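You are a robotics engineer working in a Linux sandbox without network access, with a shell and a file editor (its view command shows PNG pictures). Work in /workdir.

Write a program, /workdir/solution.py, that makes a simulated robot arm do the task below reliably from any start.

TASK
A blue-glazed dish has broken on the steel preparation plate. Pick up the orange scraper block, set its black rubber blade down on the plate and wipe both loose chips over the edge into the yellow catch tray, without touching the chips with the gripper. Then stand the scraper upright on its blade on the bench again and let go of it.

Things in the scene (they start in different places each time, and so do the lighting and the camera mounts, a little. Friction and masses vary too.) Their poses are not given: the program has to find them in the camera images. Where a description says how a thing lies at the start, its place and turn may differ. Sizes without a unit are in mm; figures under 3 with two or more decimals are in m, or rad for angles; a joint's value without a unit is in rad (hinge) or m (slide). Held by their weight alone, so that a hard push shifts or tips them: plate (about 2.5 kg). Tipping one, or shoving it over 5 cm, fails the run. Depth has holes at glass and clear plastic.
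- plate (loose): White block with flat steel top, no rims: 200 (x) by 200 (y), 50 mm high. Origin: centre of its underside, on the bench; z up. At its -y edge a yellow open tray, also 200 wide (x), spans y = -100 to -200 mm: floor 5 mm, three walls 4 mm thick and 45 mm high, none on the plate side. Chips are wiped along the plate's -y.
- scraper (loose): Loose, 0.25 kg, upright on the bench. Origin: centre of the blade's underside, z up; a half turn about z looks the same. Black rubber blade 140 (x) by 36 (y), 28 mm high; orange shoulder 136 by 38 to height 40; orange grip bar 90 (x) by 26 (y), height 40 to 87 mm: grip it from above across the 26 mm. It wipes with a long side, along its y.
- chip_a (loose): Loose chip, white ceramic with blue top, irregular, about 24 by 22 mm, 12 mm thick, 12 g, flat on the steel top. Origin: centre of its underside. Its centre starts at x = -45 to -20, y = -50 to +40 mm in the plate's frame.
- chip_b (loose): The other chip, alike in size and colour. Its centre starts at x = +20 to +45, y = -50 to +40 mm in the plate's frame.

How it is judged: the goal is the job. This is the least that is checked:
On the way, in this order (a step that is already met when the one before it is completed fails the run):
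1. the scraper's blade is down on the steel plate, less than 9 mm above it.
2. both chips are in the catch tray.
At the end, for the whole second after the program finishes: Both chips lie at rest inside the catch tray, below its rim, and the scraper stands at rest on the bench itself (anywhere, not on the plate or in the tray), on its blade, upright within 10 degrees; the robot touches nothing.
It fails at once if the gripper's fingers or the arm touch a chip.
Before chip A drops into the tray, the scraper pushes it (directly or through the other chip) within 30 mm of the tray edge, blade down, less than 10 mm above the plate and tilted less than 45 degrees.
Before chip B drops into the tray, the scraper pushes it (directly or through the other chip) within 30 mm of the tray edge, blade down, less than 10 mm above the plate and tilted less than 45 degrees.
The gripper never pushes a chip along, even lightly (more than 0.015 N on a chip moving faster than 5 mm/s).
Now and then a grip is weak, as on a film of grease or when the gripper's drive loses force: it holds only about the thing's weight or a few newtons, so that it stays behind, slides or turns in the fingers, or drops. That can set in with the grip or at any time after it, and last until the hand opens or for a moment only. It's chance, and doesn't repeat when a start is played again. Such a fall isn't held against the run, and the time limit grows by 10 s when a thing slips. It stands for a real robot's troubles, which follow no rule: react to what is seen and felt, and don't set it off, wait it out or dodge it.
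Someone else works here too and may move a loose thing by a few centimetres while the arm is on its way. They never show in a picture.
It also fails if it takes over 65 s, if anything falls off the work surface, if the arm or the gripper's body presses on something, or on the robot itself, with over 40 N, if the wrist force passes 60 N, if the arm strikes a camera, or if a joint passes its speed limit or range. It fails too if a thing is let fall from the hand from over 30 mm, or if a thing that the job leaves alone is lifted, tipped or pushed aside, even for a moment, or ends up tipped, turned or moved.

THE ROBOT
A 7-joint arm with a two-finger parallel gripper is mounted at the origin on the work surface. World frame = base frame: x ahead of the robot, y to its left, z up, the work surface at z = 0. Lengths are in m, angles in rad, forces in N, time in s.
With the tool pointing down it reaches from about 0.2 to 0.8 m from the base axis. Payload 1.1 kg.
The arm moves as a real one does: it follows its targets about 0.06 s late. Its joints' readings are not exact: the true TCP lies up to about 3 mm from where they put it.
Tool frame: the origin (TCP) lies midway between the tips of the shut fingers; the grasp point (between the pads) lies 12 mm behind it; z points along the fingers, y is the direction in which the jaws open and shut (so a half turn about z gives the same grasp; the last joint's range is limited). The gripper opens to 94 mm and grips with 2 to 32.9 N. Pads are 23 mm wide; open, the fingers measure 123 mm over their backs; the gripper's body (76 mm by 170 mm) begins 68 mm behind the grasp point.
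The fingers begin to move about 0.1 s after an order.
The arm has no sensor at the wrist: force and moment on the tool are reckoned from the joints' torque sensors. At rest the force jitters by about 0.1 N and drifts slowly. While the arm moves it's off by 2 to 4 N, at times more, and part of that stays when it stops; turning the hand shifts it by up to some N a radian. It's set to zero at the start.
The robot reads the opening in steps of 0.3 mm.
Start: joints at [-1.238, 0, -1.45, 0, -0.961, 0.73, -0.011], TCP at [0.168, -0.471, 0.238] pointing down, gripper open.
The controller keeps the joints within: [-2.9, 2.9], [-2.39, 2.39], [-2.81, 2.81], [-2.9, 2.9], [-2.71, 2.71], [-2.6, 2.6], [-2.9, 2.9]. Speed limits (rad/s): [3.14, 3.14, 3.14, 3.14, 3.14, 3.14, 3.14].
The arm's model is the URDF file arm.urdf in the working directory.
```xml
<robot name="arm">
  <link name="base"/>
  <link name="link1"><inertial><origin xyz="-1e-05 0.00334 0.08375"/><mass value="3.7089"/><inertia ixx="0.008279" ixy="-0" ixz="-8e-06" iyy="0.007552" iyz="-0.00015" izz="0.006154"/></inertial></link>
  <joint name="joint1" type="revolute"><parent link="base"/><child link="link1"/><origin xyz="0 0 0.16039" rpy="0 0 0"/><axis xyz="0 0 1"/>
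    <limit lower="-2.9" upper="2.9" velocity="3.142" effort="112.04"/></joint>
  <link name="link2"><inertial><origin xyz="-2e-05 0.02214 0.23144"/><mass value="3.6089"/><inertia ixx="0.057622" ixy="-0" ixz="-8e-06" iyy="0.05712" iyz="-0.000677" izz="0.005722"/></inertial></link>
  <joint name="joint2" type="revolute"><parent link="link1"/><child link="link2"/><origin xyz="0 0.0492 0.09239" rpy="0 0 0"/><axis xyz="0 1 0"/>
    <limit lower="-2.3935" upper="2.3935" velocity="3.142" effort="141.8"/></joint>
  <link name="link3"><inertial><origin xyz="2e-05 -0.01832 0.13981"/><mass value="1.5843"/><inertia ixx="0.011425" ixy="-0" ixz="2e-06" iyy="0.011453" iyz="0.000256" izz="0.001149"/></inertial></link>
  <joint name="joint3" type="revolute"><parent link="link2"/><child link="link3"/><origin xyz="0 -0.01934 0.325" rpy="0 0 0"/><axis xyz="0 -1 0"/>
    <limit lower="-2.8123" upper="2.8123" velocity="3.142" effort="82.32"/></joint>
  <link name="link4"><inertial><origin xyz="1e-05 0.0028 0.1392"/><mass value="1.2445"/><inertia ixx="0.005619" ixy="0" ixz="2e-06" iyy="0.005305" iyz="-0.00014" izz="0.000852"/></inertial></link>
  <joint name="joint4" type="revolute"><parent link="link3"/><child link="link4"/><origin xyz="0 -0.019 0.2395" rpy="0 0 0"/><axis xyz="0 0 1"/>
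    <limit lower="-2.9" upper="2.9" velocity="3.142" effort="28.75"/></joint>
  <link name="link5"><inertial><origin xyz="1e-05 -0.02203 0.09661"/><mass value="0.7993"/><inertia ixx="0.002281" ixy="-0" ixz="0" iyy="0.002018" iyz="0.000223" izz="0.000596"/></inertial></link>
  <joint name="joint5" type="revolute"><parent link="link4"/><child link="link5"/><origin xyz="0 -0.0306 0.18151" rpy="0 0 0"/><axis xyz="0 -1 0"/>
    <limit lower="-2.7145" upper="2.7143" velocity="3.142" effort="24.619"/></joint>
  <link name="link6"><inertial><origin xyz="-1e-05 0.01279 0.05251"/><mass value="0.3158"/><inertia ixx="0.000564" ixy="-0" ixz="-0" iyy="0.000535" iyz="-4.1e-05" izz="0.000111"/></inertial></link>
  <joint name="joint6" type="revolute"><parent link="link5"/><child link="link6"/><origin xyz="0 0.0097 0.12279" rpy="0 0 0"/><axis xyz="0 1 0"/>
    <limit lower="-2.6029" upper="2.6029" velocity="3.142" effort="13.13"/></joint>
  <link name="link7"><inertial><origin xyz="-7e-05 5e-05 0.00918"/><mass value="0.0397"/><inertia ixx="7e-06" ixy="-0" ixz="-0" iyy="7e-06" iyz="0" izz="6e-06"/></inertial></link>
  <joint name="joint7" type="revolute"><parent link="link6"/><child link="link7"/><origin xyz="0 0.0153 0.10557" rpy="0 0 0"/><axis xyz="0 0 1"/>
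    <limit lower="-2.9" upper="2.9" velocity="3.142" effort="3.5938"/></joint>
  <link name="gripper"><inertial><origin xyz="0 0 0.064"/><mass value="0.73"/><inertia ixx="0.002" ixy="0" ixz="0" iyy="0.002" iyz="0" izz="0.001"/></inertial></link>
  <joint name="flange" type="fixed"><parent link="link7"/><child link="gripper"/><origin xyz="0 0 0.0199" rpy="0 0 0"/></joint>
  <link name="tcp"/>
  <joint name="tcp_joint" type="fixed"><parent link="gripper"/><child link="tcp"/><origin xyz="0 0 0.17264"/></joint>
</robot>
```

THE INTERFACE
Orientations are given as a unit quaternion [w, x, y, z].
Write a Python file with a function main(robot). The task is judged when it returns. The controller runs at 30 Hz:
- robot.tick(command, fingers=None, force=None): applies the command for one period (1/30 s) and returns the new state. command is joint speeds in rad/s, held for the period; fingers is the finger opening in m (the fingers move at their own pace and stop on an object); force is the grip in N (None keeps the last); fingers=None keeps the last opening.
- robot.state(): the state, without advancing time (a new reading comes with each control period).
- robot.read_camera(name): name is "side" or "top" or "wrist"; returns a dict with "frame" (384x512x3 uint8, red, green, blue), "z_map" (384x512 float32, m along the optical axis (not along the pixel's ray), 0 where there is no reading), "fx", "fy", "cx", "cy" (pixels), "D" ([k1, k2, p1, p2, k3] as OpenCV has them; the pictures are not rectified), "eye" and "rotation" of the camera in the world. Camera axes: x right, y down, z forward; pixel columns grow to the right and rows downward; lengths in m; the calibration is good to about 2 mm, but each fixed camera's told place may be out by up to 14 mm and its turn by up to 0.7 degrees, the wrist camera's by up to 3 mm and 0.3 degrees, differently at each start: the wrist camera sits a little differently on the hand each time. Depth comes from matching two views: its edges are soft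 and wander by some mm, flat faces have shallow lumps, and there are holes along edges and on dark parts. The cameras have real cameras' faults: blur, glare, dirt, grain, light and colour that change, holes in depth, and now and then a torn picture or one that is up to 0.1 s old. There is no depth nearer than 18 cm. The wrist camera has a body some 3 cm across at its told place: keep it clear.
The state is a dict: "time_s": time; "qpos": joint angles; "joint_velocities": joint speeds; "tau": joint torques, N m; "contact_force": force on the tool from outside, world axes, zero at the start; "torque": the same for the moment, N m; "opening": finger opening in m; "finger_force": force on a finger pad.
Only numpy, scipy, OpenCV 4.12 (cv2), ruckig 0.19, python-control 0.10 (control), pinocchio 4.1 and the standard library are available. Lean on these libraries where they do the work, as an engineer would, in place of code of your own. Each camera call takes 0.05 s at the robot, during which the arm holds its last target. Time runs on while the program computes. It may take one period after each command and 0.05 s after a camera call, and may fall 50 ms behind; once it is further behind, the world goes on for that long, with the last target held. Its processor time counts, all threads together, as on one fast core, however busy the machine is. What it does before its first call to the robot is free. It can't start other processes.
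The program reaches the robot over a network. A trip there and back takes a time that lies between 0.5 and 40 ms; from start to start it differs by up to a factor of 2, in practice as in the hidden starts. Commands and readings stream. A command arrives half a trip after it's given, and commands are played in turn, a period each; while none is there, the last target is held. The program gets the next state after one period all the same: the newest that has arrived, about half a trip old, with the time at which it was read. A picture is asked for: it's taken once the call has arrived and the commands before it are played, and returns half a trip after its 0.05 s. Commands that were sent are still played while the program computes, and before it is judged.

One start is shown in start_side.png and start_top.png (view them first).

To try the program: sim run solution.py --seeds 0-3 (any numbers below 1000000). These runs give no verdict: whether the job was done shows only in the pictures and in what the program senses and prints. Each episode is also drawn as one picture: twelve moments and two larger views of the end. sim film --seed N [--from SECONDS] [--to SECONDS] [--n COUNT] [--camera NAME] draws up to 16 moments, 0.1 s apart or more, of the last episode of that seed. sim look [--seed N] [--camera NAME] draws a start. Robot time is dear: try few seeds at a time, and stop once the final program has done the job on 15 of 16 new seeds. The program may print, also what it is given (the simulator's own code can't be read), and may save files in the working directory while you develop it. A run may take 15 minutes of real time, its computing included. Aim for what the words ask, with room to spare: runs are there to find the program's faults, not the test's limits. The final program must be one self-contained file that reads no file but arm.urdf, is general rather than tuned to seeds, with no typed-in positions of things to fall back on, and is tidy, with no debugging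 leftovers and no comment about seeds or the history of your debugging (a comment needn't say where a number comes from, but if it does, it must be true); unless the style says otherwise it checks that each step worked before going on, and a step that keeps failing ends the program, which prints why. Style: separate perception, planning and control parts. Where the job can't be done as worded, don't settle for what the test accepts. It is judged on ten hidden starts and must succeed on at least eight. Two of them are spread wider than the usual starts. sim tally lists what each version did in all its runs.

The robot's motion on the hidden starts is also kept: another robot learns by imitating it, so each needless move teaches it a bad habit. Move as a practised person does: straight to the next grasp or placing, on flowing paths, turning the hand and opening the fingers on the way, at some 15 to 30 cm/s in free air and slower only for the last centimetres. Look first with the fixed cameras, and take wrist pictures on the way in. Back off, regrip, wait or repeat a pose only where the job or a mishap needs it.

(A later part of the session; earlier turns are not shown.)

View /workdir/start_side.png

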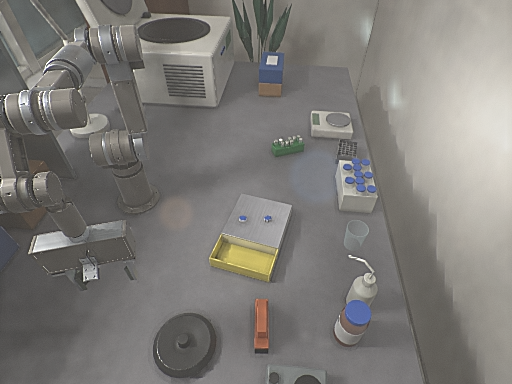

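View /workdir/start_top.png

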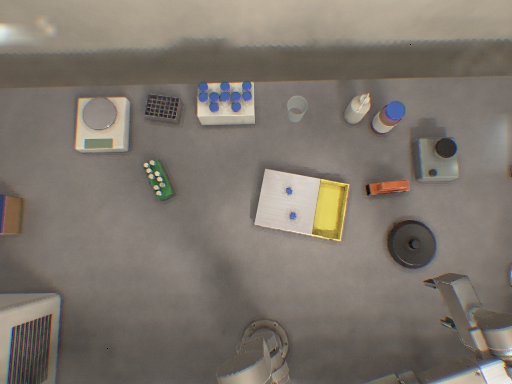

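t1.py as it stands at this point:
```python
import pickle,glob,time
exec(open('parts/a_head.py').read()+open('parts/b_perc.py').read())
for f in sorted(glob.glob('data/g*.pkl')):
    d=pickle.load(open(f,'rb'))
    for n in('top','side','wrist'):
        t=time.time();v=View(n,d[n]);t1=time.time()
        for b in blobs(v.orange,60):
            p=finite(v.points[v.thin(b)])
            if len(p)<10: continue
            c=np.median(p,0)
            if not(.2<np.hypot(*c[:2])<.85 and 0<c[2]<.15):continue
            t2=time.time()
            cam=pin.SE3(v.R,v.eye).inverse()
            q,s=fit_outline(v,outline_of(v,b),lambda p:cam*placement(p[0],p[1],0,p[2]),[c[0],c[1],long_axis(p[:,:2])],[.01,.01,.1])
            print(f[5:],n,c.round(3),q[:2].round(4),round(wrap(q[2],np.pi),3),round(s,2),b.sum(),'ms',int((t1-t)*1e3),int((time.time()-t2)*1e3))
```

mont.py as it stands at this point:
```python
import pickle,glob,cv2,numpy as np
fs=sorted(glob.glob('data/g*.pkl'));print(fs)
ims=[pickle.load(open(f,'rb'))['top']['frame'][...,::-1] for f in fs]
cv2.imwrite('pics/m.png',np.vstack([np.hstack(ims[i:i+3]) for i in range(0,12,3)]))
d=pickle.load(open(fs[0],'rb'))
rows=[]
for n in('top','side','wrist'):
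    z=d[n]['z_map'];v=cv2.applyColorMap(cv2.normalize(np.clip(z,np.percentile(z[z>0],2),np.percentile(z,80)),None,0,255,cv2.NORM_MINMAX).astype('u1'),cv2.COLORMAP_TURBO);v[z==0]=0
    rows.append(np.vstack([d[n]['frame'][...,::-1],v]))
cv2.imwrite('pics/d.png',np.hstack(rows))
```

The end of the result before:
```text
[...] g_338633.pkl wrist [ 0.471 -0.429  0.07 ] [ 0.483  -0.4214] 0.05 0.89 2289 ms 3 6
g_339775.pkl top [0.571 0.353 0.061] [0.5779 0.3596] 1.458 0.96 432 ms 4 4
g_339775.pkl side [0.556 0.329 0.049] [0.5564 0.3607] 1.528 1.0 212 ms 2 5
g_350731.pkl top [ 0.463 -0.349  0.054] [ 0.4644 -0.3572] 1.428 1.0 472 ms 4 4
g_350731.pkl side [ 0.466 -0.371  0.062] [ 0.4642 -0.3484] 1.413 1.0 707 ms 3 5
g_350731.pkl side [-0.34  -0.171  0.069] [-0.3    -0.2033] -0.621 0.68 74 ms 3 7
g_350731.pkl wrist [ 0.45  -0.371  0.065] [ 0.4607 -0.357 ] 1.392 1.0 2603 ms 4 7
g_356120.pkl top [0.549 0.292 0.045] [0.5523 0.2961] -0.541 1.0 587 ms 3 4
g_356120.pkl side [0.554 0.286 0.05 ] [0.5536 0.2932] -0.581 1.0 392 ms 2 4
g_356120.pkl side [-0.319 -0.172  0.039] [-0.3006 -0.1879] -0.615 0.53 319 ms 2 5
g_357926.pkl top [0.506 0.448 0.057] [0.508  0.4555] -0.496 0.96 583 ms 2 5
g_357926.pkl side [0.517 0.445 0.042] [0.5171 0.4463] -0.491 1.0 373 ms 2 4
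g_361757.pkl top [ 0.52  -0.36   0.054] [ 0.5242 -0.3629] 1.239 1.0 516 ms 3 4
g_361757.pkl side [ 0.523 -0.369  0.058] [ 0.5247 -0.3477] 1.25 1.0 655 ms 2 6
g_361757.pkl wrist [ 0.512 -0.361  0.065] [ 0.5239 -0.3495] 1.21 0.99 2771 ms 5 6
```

```bash
cd /workdir; cat > parts/c_perc2.py <<'E'
def find_scraper(view):
    """Flat pose of the scraper standing upright on the bench, and the fit's quality; or None."""
    world_in_camera = pin.SE3(view.R, view.eye).inverse()
    best = None
    for mask in blobs(view.orange, 60):
        p = finite(view.points[view.thin(mask)])
        if len(p) < 10:
            continue
        x, y, z = np.median(p, axis=0)
        if x < 0 or np.hypot(x, y) > REACH[1] + 0.05 or not 0 < z < 0.15:
            continue
        pose, match = fit_outline(view, outline_of(view, mask),
                                  lambda q: world_in_camera * placement(q[0], q[1], 0, q[2]),
                                  (x, y, long_axis(p[:, :2])), (0.01, 0.01, 0.1))
        if best is None or match > best[1]:
            best = pose, match
    return best


# ---- Plate and chips --------------------------------------------------------

def plate_distance(pose, points):
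    """Signed distance of points from the bench with the plate and its tray on it."""
    p = np.column_stack([to_local(pose, points[:, :2]), points[:, 2]])
    p[:, 0] = np.abs(p[:, 0])
    middle, end = -PLATE_HALF - TRAY_LENGTH / 2, -PLATE_HALF - TRAY_LENGTH
    return np.minimum.reduce([
        p[:, 2],
        box_distance(p, (0, 0, 0), (PLATE_HALF, PLATE_HALF, PLATE_TOP)),
        box_distance(p, (0, middle, 0), (PLATE_HALF, TRAY_LENGTH / 2, TRAY_FLOOR)),
        box_distance(p, (PLATE_HALF - 0.002, middle, 0), (0.002, TRAY_LENGTH / 2, TRAY_RIM)),
        box_distance(p, (0, end + 0.002, 0), (PLATE_HALF, 0.002, TRAY_RIM))])


def fit_plate(view, guess):
    """Refine the plate's flat pose on a view's depth; None if the view does not bear it out."""
    points = view.points[(view.points[..., 2] < PLATE_TOP + 0.015) & ~view.thin(view.orange)]
    points = points[np.abs(points[:, :2] - guess[:2]).max(axis=1) < 0.3]
    pose = np.array(guess, float)
    for band, loss, width in ((0.05, "soft_l1", 0.006), (0.015, "cauchy", 0.006)):
        xy = to_local(pose, points[:, :2])
        edge = np.minimum(
            np.abs(box_distance(xy, (0, 0), (PLATE_HALF, PLATE_HALF))),
            np.abs(box_distance(xy, (0, -TRAY_LENGTH / 2), (PLATE_HALF, PLATE_HALF + TRAY_LENGTH / 2))))
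        near = sample(points[edge < band], 1200).astype(float)
        if len(near) < 150:
            return None
        pose = least_squares(plate_distance, pose, args=(near,), loss=loss, f_scale=width,
                             x_scale=(0.01, 0.01, 0.1), max_nfev=10, ftol=1e-3).x
    top = points[np.abs(to_local(pose, points[:, :2])).max(axis=1) < PLATE_HALF - 0.008]
    if len(top) < 100 or np.mean(np.abs(top[:, 2] - PLATE_TOP) < 0.012) < 0.9:
        return None
    return pose


def find_plate(view):
    """The plate's flat pose, found by its yellow tray; or None."""
    level = view.points[np.abs(view.points[..., 2] - PLATE_TOP) < 0.008][:, :2]
    for mask in blobs(view.yellow, 300):
        p = finite(view.points[view.thin(mask)])
        if len(p) < 50:
            continue
        tray = np.median(p[:, :2], axis=0)
        if np.hypot(*tray) > REACH[1] + 0.05:
            continue
        near = level[np.linalg.norm(level - tray, axis=1) < 0.3]
        yaws = long_axis(p[:, :2]) + np.arange(0, 2 * np.pi, np.pi / 18)
        guesses = [np.array([*(tray + rot2(a) @ (0, PLATE_HALF + TRAY_LENGTH / 2)), wrap(a)])
                   for a in yaws]
        pose = fit_plate(view, max(guesses, key=lambda g: np.sum(
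            np.abs(to_local(g, near)).max(axis=1) < PLATE_HALF)))
        if pose is not None:
            return pose
    return None


CELL = 0.002


def grid(x_range, y_range):
    return np.dstack(np.meshgrid(np.arange(*x_range, CELL), np.arange(*y_range, CELL))) + CELL / 2


PLATE_GRID = grid((-PLATE_HALF, PLATE_HALF), (-PLATE_HALF, PLATE_HALF))


def blueness(view, plate):
    """How much bluer than the steel each spot of the plate is; NaN where it is out of sight."""
    rgb, clear = view.rectify(plate, PLATE_GRID, PLATE_TOP + CHIP_HEIGHT)
    if clear.sum() < 500:
        return np.full(clear.shape, np.nan)
    blue = (rgb[..., 2] - np.maximum(rgb[..., 0], rgb[..., 1])) / (rgb.mean(axis=2) + 0.2)
    blue = cv2.GaussianBlur(np.maximum(blue - np.median(blue[clear]), -0.05), (0, 0), 0.004 / CELL)
    return np.where(clear, blue, np.nan)


def peaks(score, cells, threshold):
    """Centres of up to two chip-sized peaks of a score map."""
    score = np.nan_to_num(score)
    found = []
    for _ in range(2):
        top = np.unravel_index(np.argmax(score), score.shape)
        if score[top] < threshold:
            break
        threshold = max(threshold, 0.3 * score[top])
        away = np.linalg.norm(cells - cells[top], axis=2)
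        weight = np.maximum(score - score[top] / 2, 0) * (away < 0.8 * CHIP_RADIUS)
        found.append(np.tensordot(weight, cells, 2) / weight.sum())
        score = np.where(np.linalg.norm(cells - found[-1], axis=2) < 1.25 * CHIP_RADIUS, 0, score)
    return np.reshape(found, (-1, 2))


E
cat > t2.py <<'E'
import pickle,glob,time
exec(open('parts/a_head.py').read()+open('parts/b_perc.py').read()+open('parts/c_perc2.py').read())
T=[]
for f in sorted(glob.glob('data/g*.pkl')):
    d=pickle.load(open(f,'rb'))
    for n in('top','side'):
        v=View(n,d[n]);t=time.time();p=find_plate(v);t1=time.time()
        if p is None: print(f,n,None);continue
        b=blueness(v,p);c=peaks(b,PLATE_GRID,.05)
        print(f[5:],n,p.round(3),(c*1e3).round().tolist(),round(np.nanmax(b),2),int((t1-t)*1e3),int((time.time()-t1)*1e3))
        im,_=v.rectify(p,grid((-.13,.13),(-.23,.13)),.05);im=cv2.resize(np.clip(im[...,::-1]*120,0,255).astype('u1'),None,fx=2,fy=2);cv2.rectangle(im,(30,130),(230,330),(0,0,255));cv2.rectangle(im,(30,30),(230,330),(0,0,255));T.append(im)
cv2.imwrite('pics/m.png',np.vstack([np.hstack(T[i:i+8]) for i in range(0,24,8)]))
E
OMP_NUM_THREADS=1 python3 t2.py
```

View /workdir/pics/m.png

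```text
g0_71677.pkl top [0.623 0.025 0.313] [[-59.0, -0.0], [23.0, 13.0]] 0.44 23 2
g0_71677.pkl side [0.637 0.019 0.312] [[23.0, 9.0], [-59.0, -5.0]] 0.35 23 2
g1_72169.pkl top [ 0.523  0.101 -0.353] [[-73.0, 36.0], [29.0, -17.0]] 0.34 24 2
g1_72169.pkl side [ 0.511  0.101 -0.334] [[30.0, -17.0], [-71.0, 37.0]] 0.37 23 2
g_314975.pkl top [ 0.455  0.059 -0.186] [[67.0, 54.0], [5.0, 77.0]] 0.49 20 2
g_314975.pkl side [ 0.456  0.062 -0.18 ] [[9.0, 74.0], [71.0, 51.0]] 0.36 23 2
g_322887.pkl top [ 0.576  0.041 -0.306] [[-15.0, 1.0], [49.0, -3.0]] 0.41 24 2
g_322887.pkl side [ 0.575  0.033 -0.295] [[52.0, -2.0], [-13.0, 0.0]] 0.43 22 2
g_326943.pkl top [ 0.515  0.088 -0.334] [[64.0, -74.0], [0.0, -3.0]] 0.25 21 2
g_326943.pkl side [ 0.521  0.081 -0.317] [[64.0, -76.0], [2.0, -3.0]] 0.39 18 2
g_334297.pkl top [ 0.577  0.009 -0.163] [[-47.0, 39.0], [-47.0, -25.0]] 0.43 20 2
g_334297.pkl side [ 0.568  0.006 -0.141] [[-43.0, 41.0], [-44.0, -23.0]] 0.37 22 2
g_338633.pkl top [ 0.526 -0.057 -0.292] [[36.0, -64.0], [-29.0, -57.0]] 0.43 21 2
g_338633.pkl side [ 0.522 -0.05  -0.278] [[-28.0, -58.0], [38.0, -65.0]] 0.41 21 2
g_339775.pkl top [0.534 0.076 0.181] [[-9.0, 51.0], [73.0, -52.0]] 0.39 21 2
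g_339775.pkl side [0.517 0.074 0.202] [[-9.0, 53.0], [72.0, -52.0]] 0.32 18 2
g_350731.pkl top [ 0.619 -0.046  0.061] [[-15.0, 66.0], [46.0, -60.0]] 0.41 21 2
g_350731.pkl side [ 0.623 -0.031  0.058] [[-19.0, 66.0], [44.0, -60.0]] 0.38 20 2
g_356120.pkl top [0.575 0.081 0.196] [[-69.0, -54.0], [29.0, 44.0]] 0.4 19 2
g_356120.pkl side [0.573 0.08  0.204] [[-68.0, -54.0], [30.0, 42.0]] 0.32 21 2
g_357926.pkl top [ 0.439  0.074 -0.092] [[1.0, -20.0], [39.0, -56.0]] 0.48 23 2
g_357926.pkl side [ 0.445  0.074 -0.096] [[2.0, -20.0], [41.0, -55.0]] 0.42 19 2
g_361757.pkl top [ 0.619 -0.019 -0.243] [[-9.0, 50.0], [-49.0, -61.0]] 0.37 20 2
g_361757.pkl side [ 0.613 -0.001 -0.237] [[-45.0, -62.0], [-7.0, 48.0]] 0.28 20 2
```

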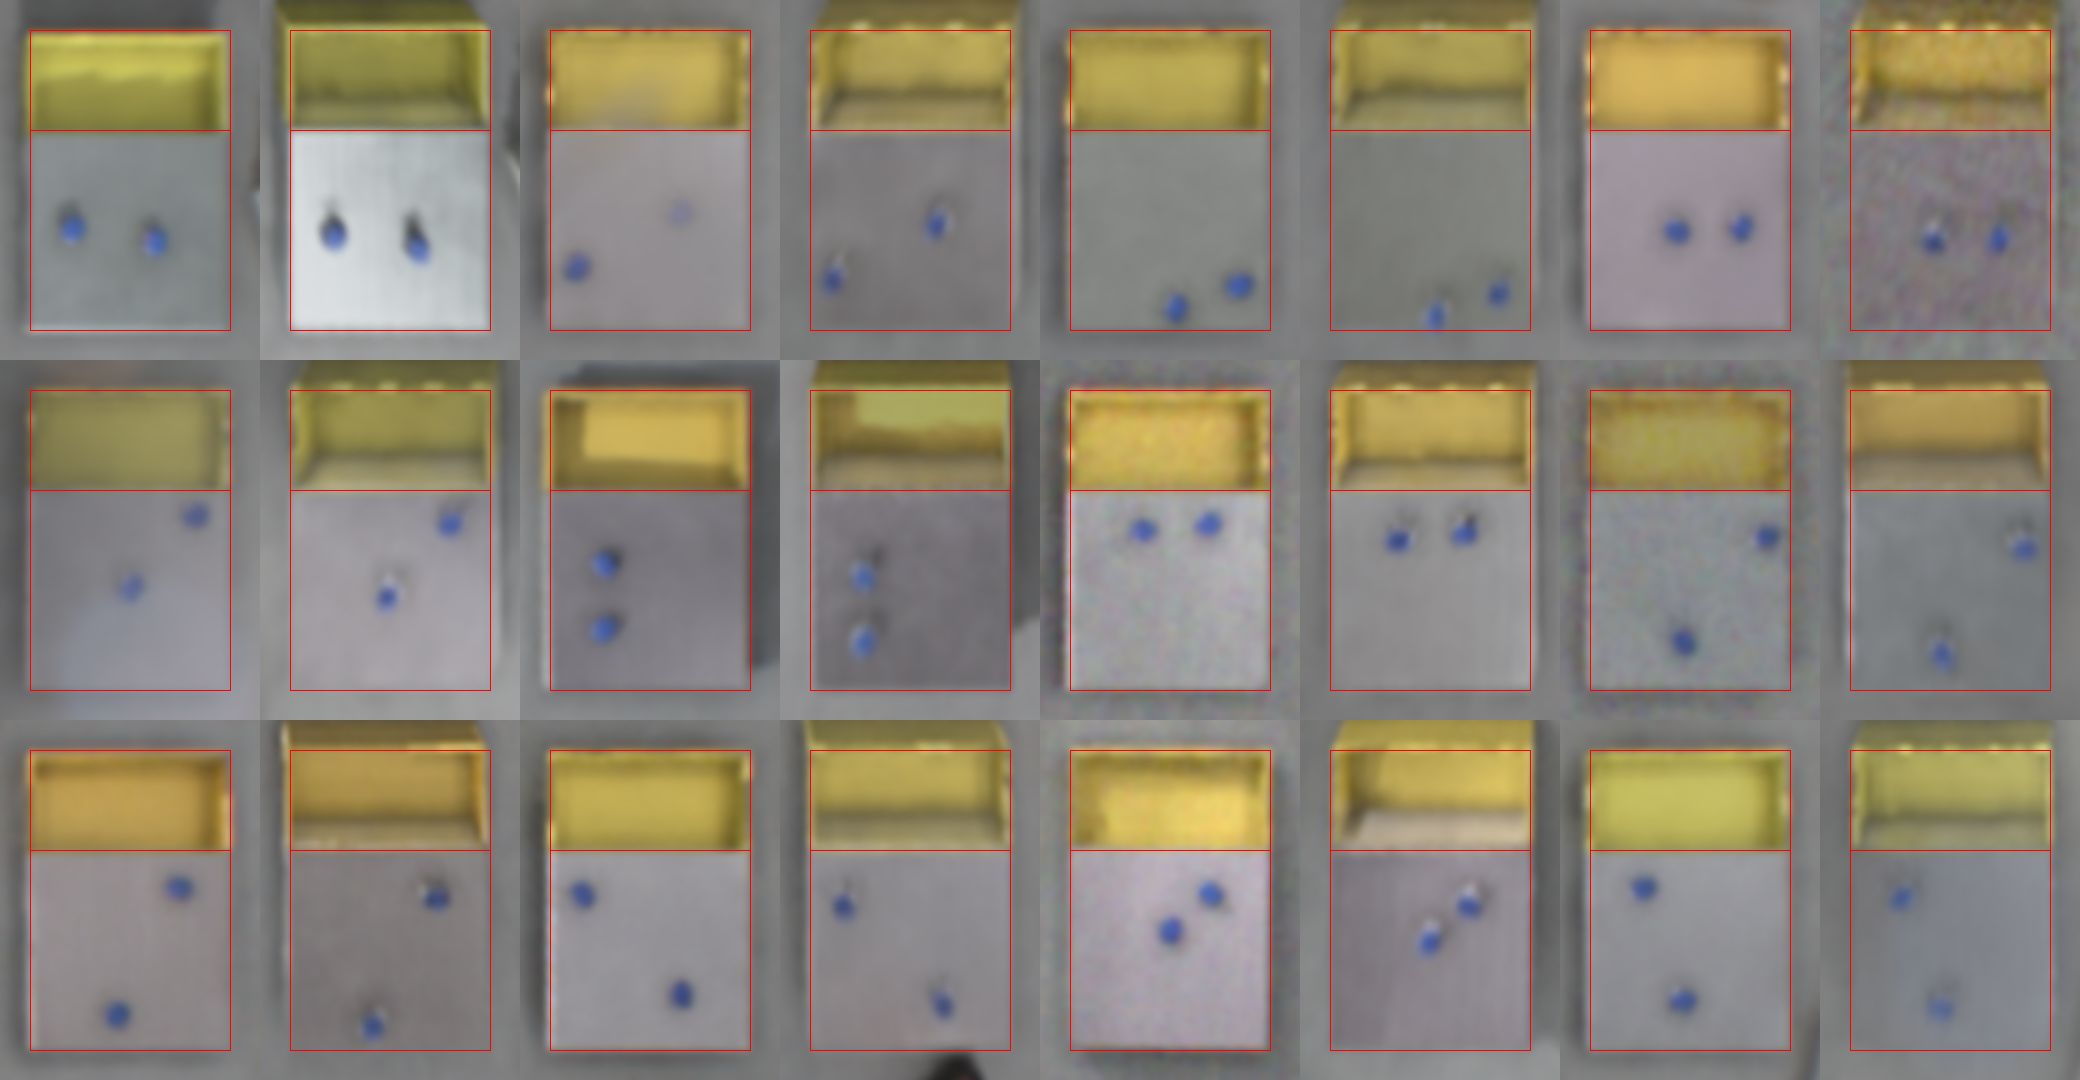

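```bash
cd /workdir; cat > parts/e_ctrl.py <<'E'
# =============================================================================
# Control
# =============================================================================

PERIOD = 1 / 30
JOINT_LIMITS = np.array([2.9, 2.39, 2.81, 2.9, 2.71, 2.6, 2.9]) - 0.05
JOINT_SPEED = 2.2
TOOL_IN_HAND = pin.SE3(np.diag([-1.0, 1.0, -1.0]), np.zeros(3))
TURN_RADIUS = 0.2  # a turn of the hand counts as travel at this radius


class Segment:
    """A straight, jerk-limited displacement of the hand."""

    def __init__(self, delta, speed, acceleration):
        self.delta = delta
        self.length = max(np.linalg.norm(delta[:3]), TURN_RADIUS * abs(delta[3]), 1e-6)
        self.time = self.done = 0.0
        wish = ruckig.InputParameter(1)
        wish.target_position = [self.length]
        wish.max_velocity = [speed]
        wish.max_acceleration = [acceleration]
        wish.max_jerk = [8 * acceleration]
        self.profile = ruckig.Trajectory(1)
        ruckig.Ruckig(1).calculate(wish, self.profile)

    def advance(self, dt):
        self.time = min(self.time + dt, self.profile.duration)
        before, self.done = self.done, self.profile.at_time(self.time)[0][0] / self.length
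        return (self.done - before) * self.delta

    @property
    def finished(self):
        return self.time >= self.profile.duration


class Arm:
    """Moves the hand along overlapping segments, whose sum is a path with round corners."""

    def __init__(self, robot):
        self.robot = robot
        self.model = pin.buildModelFromUrdf("arm.urdf")
        self.data = self.model.createData()
        self.tcp = self.model.getFrameId("tcp")
        self.state = robot.state()
        self.q = np.array(self.state["qpos"])
        self.posture = self.q.copy()
        hand = self.hand(self.q)
        self.pose = np.array([*hand.translation, pin.rpy.matrixToRpy(hand.rotation)[2]])
        self.segments = []
        self.fingers = self.grip_force = None

    def hand(self, q):
        pin.framesForwardKinematics(self.model, self.data, q)
        return self.data.oMf[self.tcp] * TOOL_IN_HAND

    def solve(self, pose):
        """Joints for a hand pose, near the present ones and drifting to the start's posture."""
        target, q = placement(*pose), self.q.copy()
        for i in range(3):
            hand = self.hand(q)
            error = np.r_[target.translation - hand.translation,
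                          pin.log3(target.rotation @ hand.rotation.T)]
            J = pin.computeFrameJacobian(self.model, self.data, q, self.tcp, pin.LOCAL_WORLD_ALIGNED)
            inverse = J.T @ np.linalg.inv(J @ J.T + 1e-5 * np.eye(6))
            q += inverse @ error
            if i == 0:
                pull = (self.posture - q) * (0, 1, 1, 1, 1, 1, 0)
                q += (pull - inverse @ J @ pull) * min(np.linalg.norm(error[:3]) * 10, 0.1)
        return np.clip(q, -JOINT_LIMITS, JOINT_LIMITS)

    @property
    def goal(self):
        return self.pose + sum((1 - s.done) * s.delta for s in self.segments)

    @property
    def remaining(self):
        return sum((1 - s.done) * s.length for s in self.segments)

    def tick(self):
        for segment in self.segments:
            self.pose += segment.advance(PERIOD)
        self.segments = [s for s in self.segments if not s.finished]
        speeds = (self.solve(self.pose) - self.q) / PERIOD
        speeds /= max(1.0, np.abs(speeds).max() / JOINT_SPEED)
        self.q += speeds * PERIOD
        self.state = self.robot.tick(speeds, self.fingers, self.grip_force)

    def head_for(self, goal, speed, acceleration=0.9):
        self.segments.append(Segment(np.asarray(goal, float) - self.goal, speed, acceleration))

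    def move(self, goal, speed, blend=0.0):
        self.head_for(goal, speed)
        while self.segments and self.remaining > blend:
            self.tick()

    def wait(self, seconds):
        for _ in range(round(seconds / PERIOD)):
            self.tick()


E
cat > parts/x_explore.py <<'E'
import pickle
def main(robot):
    log=[];pics=[]
    class W:
        def state(s): return robot.state()
        def tick(s,*a):
            st=robot.tick(*a);log.append(dict(st,pose=arm.pose.copy(),q=arm.q.copy(),tcp=arm.hand(st['qpos']).translation.copy(),tag=tag[0]));return st
    tag=['']
    arm=Arm(W())
    def look(n):
        t=robot.state()['time_s'];s=robot.read_camera(n);pics.append((n,tag[0],s,robot.state(),arm.pose.copy()));v=View(n,s);return v
    top=look('top');side=look('side');k=int(pics[0][2]['eye'][0]*1e6)
    sc=find_scraper(top)[0];pl=find_plate(top);ch=peaks(blueness(top,pl),PLATE_GRID,.05)
    yaw=pl[2]+wrap(sc[2]-pl[2],np.pi)
    tag[0]='app';arm.fingers=.07
    arm.move([*sc[:2],.17,yaw],.3,.1)
    for b in(.04,0.01,0):
        print(b,find_scraper(look('wrist')),arm.state['time_s'])
        while arm.remaining>b and arm.segments:arm.tick()
    arm.wait(.2)
    sc=find_scraper(look('wrist'))[0];print(sc);yaw=yaw+wrap(sc[2]-yaw,np.pi)
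    tag[0]='down'
    arm.move([*sc[:2],.05,yaw],.15,.08);print(find_scraper(look('wrist')))
    arm.move(arm.goal,.1,.04);print(find_scraper(look('wrist')))
    arm.move(arm.goal,.1);arm.wait(.1);print(find_scraper(look('wrist')))
    tag[0]='close';arm.fingers=0;arm.grip_force=30;arm.wait(1);print(find_scraper(look('wrist')))
    tag[0]='lift';arm.move([*sc[:2],.145,yaw],.2,.02)
    st=to_world(pl,[ch[:,0].mean(),ch[:,1].max()+.045])
    tag[0]='carry';arm.move([*st,.145,pl[2]],.3,.03);v=look('wrist');print(pl,fit_plate(v,pl))
    arm.move(arm.goal,.1);arm.wait(.15);v=look('wrist');pl=fit_plate(v,pl);print(pl,ch,peaks(blueness(v,pl),PLATE_GRID,.05))
    st=to_world(pl,[ch[:,0].mean(),ch[:,1].max()+.045])
    tag[0]='land';arm.move([*st,.108,pl[2]],.1);f0=arm.state['contact_force'][2]
    tag[0]='touch';arm.head_for([*st,.09,pl[2]],.012)
    while arm.segments and arm.state['contact_force'][2]-f0<5:arm.tick()
    arm.segments=[];arm.wait(.4);look('wrist')
    tag[0]='wipe';en=to_world(pl,[ch[:,0].mean(),-.095]);arm.head_for([*en,arm.pose[2],pl[2]],.08)
    while arm.segments:
        if arm.state['contact_force'][2]-f0>12:arm.pose[2]+=.0002
        arm.tick()
    arm.wait(.3);look('wrist');look('side')
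    tag[0]='up';arm.move([*en,.145,pl[2]],.2,.02)
    tag[0]='back';arm.move([*to_world(pl,[0,-.17]),.145,pl[2]],.2);look('wrist');look('side');look('top')
    arm.move([*sc[:2],.145,yaw],.3,.02)
    tag[0]='put';arm.move([*sc[:2],.058,yaw],.15);f0=arm.state['contact_force'][2];arm.head_for([*sc[:2],.04,yaw],.02)
    while arm.segments and arm.state['contact_force'][2]-f0<4:arm.tick()
    arm.segments=[];tag[0]='open';arm.fingers=.06;arm.wait(.6);arm.move([*sc[:2],.15,yaw],.2);look('wrist');look('top');look('side')
    pickle.dump((log,pics),open(f'data/x_{k}.pkl','wb'));print(k)
E
cat parts/{a_head,b_perc,c_perc2,e_ctrl,x_explore}.py > explore.py; sim run explore.py --seeds 0,4
```

```text
seed 0: ran (19.02 s, 0.06 s of it while the program computed)
  peaks (forces smoothed over 0.04 s; joint_speed as a share of its limit): {'wrist_N': 17.09, 'joint_speed': 0.2}
  printed:
    0.04 (array([ 0.41732902, -0.24634978,  2.11396999]), np.float64(0.81875)) 1.2
    0.01 (array([ 0.41905124, -0.24531515,  2.07859628]), np.float64(0.85)) 1.45
    0 (array([ 0.41691982, -0.24658174,  2.1540957 ]), np.float64(0.70625)) 1.6333
    [ 0.43645133 -0.27692287  2.16069172]
    (array([ 0.45162865, -0.297291  ,  2.19429654]), np.float64(0.7142857142857143))
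    (array([ 0.39930816, -0.3137573 , -2.60070231]), np.float64(0.4788732394366197))
    None
    None
    [ 0.52328314  0.10132542 -0.35267873] [ 0.50747473  0.10434656 -0.34227444]
    [ 0.50590703  0.10310207 -0.3190568 ] [[-0.07316846  0.0362766 ]
     [ 0.02914794 -0.01746859]] [[ 0.03076745 -0.02000211]]
    347590
seed 4: ran (18.74 s, 0.11 s of it while the program computed)
  peaks (forces smoothed over 0.04 s; joint_speed as a share of its limit): {'wrist_N': 20.35, 'joint_speed': 0.4}
  printed:
    0.04 (array([ 0.56858111, -0.29197171,  1.44001329]), np.float64(0.80625)) 1.55
    0.01 (array([ 0.56861687, -0.29172871,  1.46688811]), np.float64(0.84375)) 1.8
    0 (array([ 0.56966742, -0.29116867,  1.44986524]), np.float64(0.85625)) 1.9833
    [ 0.56987648 -0.29182741  1.45286926]
    (array([ 0.57017051, -0.29159168,  1.45169666]), np.float64(0.78125))
    (array([ 0.57030295, -0.29187217,  1.45338137]), np.float64(0.7375))
    None
    None
    [ 0.57627969  0.04087617 -0.30620404] [ 0.57707591  0.03932624 -0.29354611]
    [ 0.57769199  0.03903745 -0.29414335] [[-0.01512202  0.00064787]
     [ 0.04883639 -0.00257071]] [[ 0.05032397 -0.00240351]]
    322887
seed 0 drawn, picture: /workdir/pics/film_14_0.png
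seed 4 drawn, picture: /workdir/pics/film_14_4.png
2 run
```

```bash
cd /workdir; cat > show.py <<'E'
import pickle,sys,cv2,numpy as np
log,pics=pickle.load(open(sys.argv[1],'rb'))[:2]
ims=[]
for n,tag,s,st,pose in pics:
    im=s['frame'][...,::-1].copy();cv2.putText(im,f"{n} {tag} {st['time_s']:.2f} z{pose[2]:.3f}",(5,20),0,.6,(0,255,0),2);ims.append(im)
while len(ims)%4:ims.append(ims[0]*0)
cv2.imwrite(sys.argv[2],np.vstack([np.hstack(ims[i:i+4]) for i in range(0,len(ims),4)]))
E
python3 show.py data/x_347590.pkl pics/a.png; python3 show.py data/x_322887.pkl pics/b.png; python3 -c "import matplotlib"
```

View /workdir/pics/a.png

View /workdir/pics/b.png

View /workdir/pics/film_14_0.png

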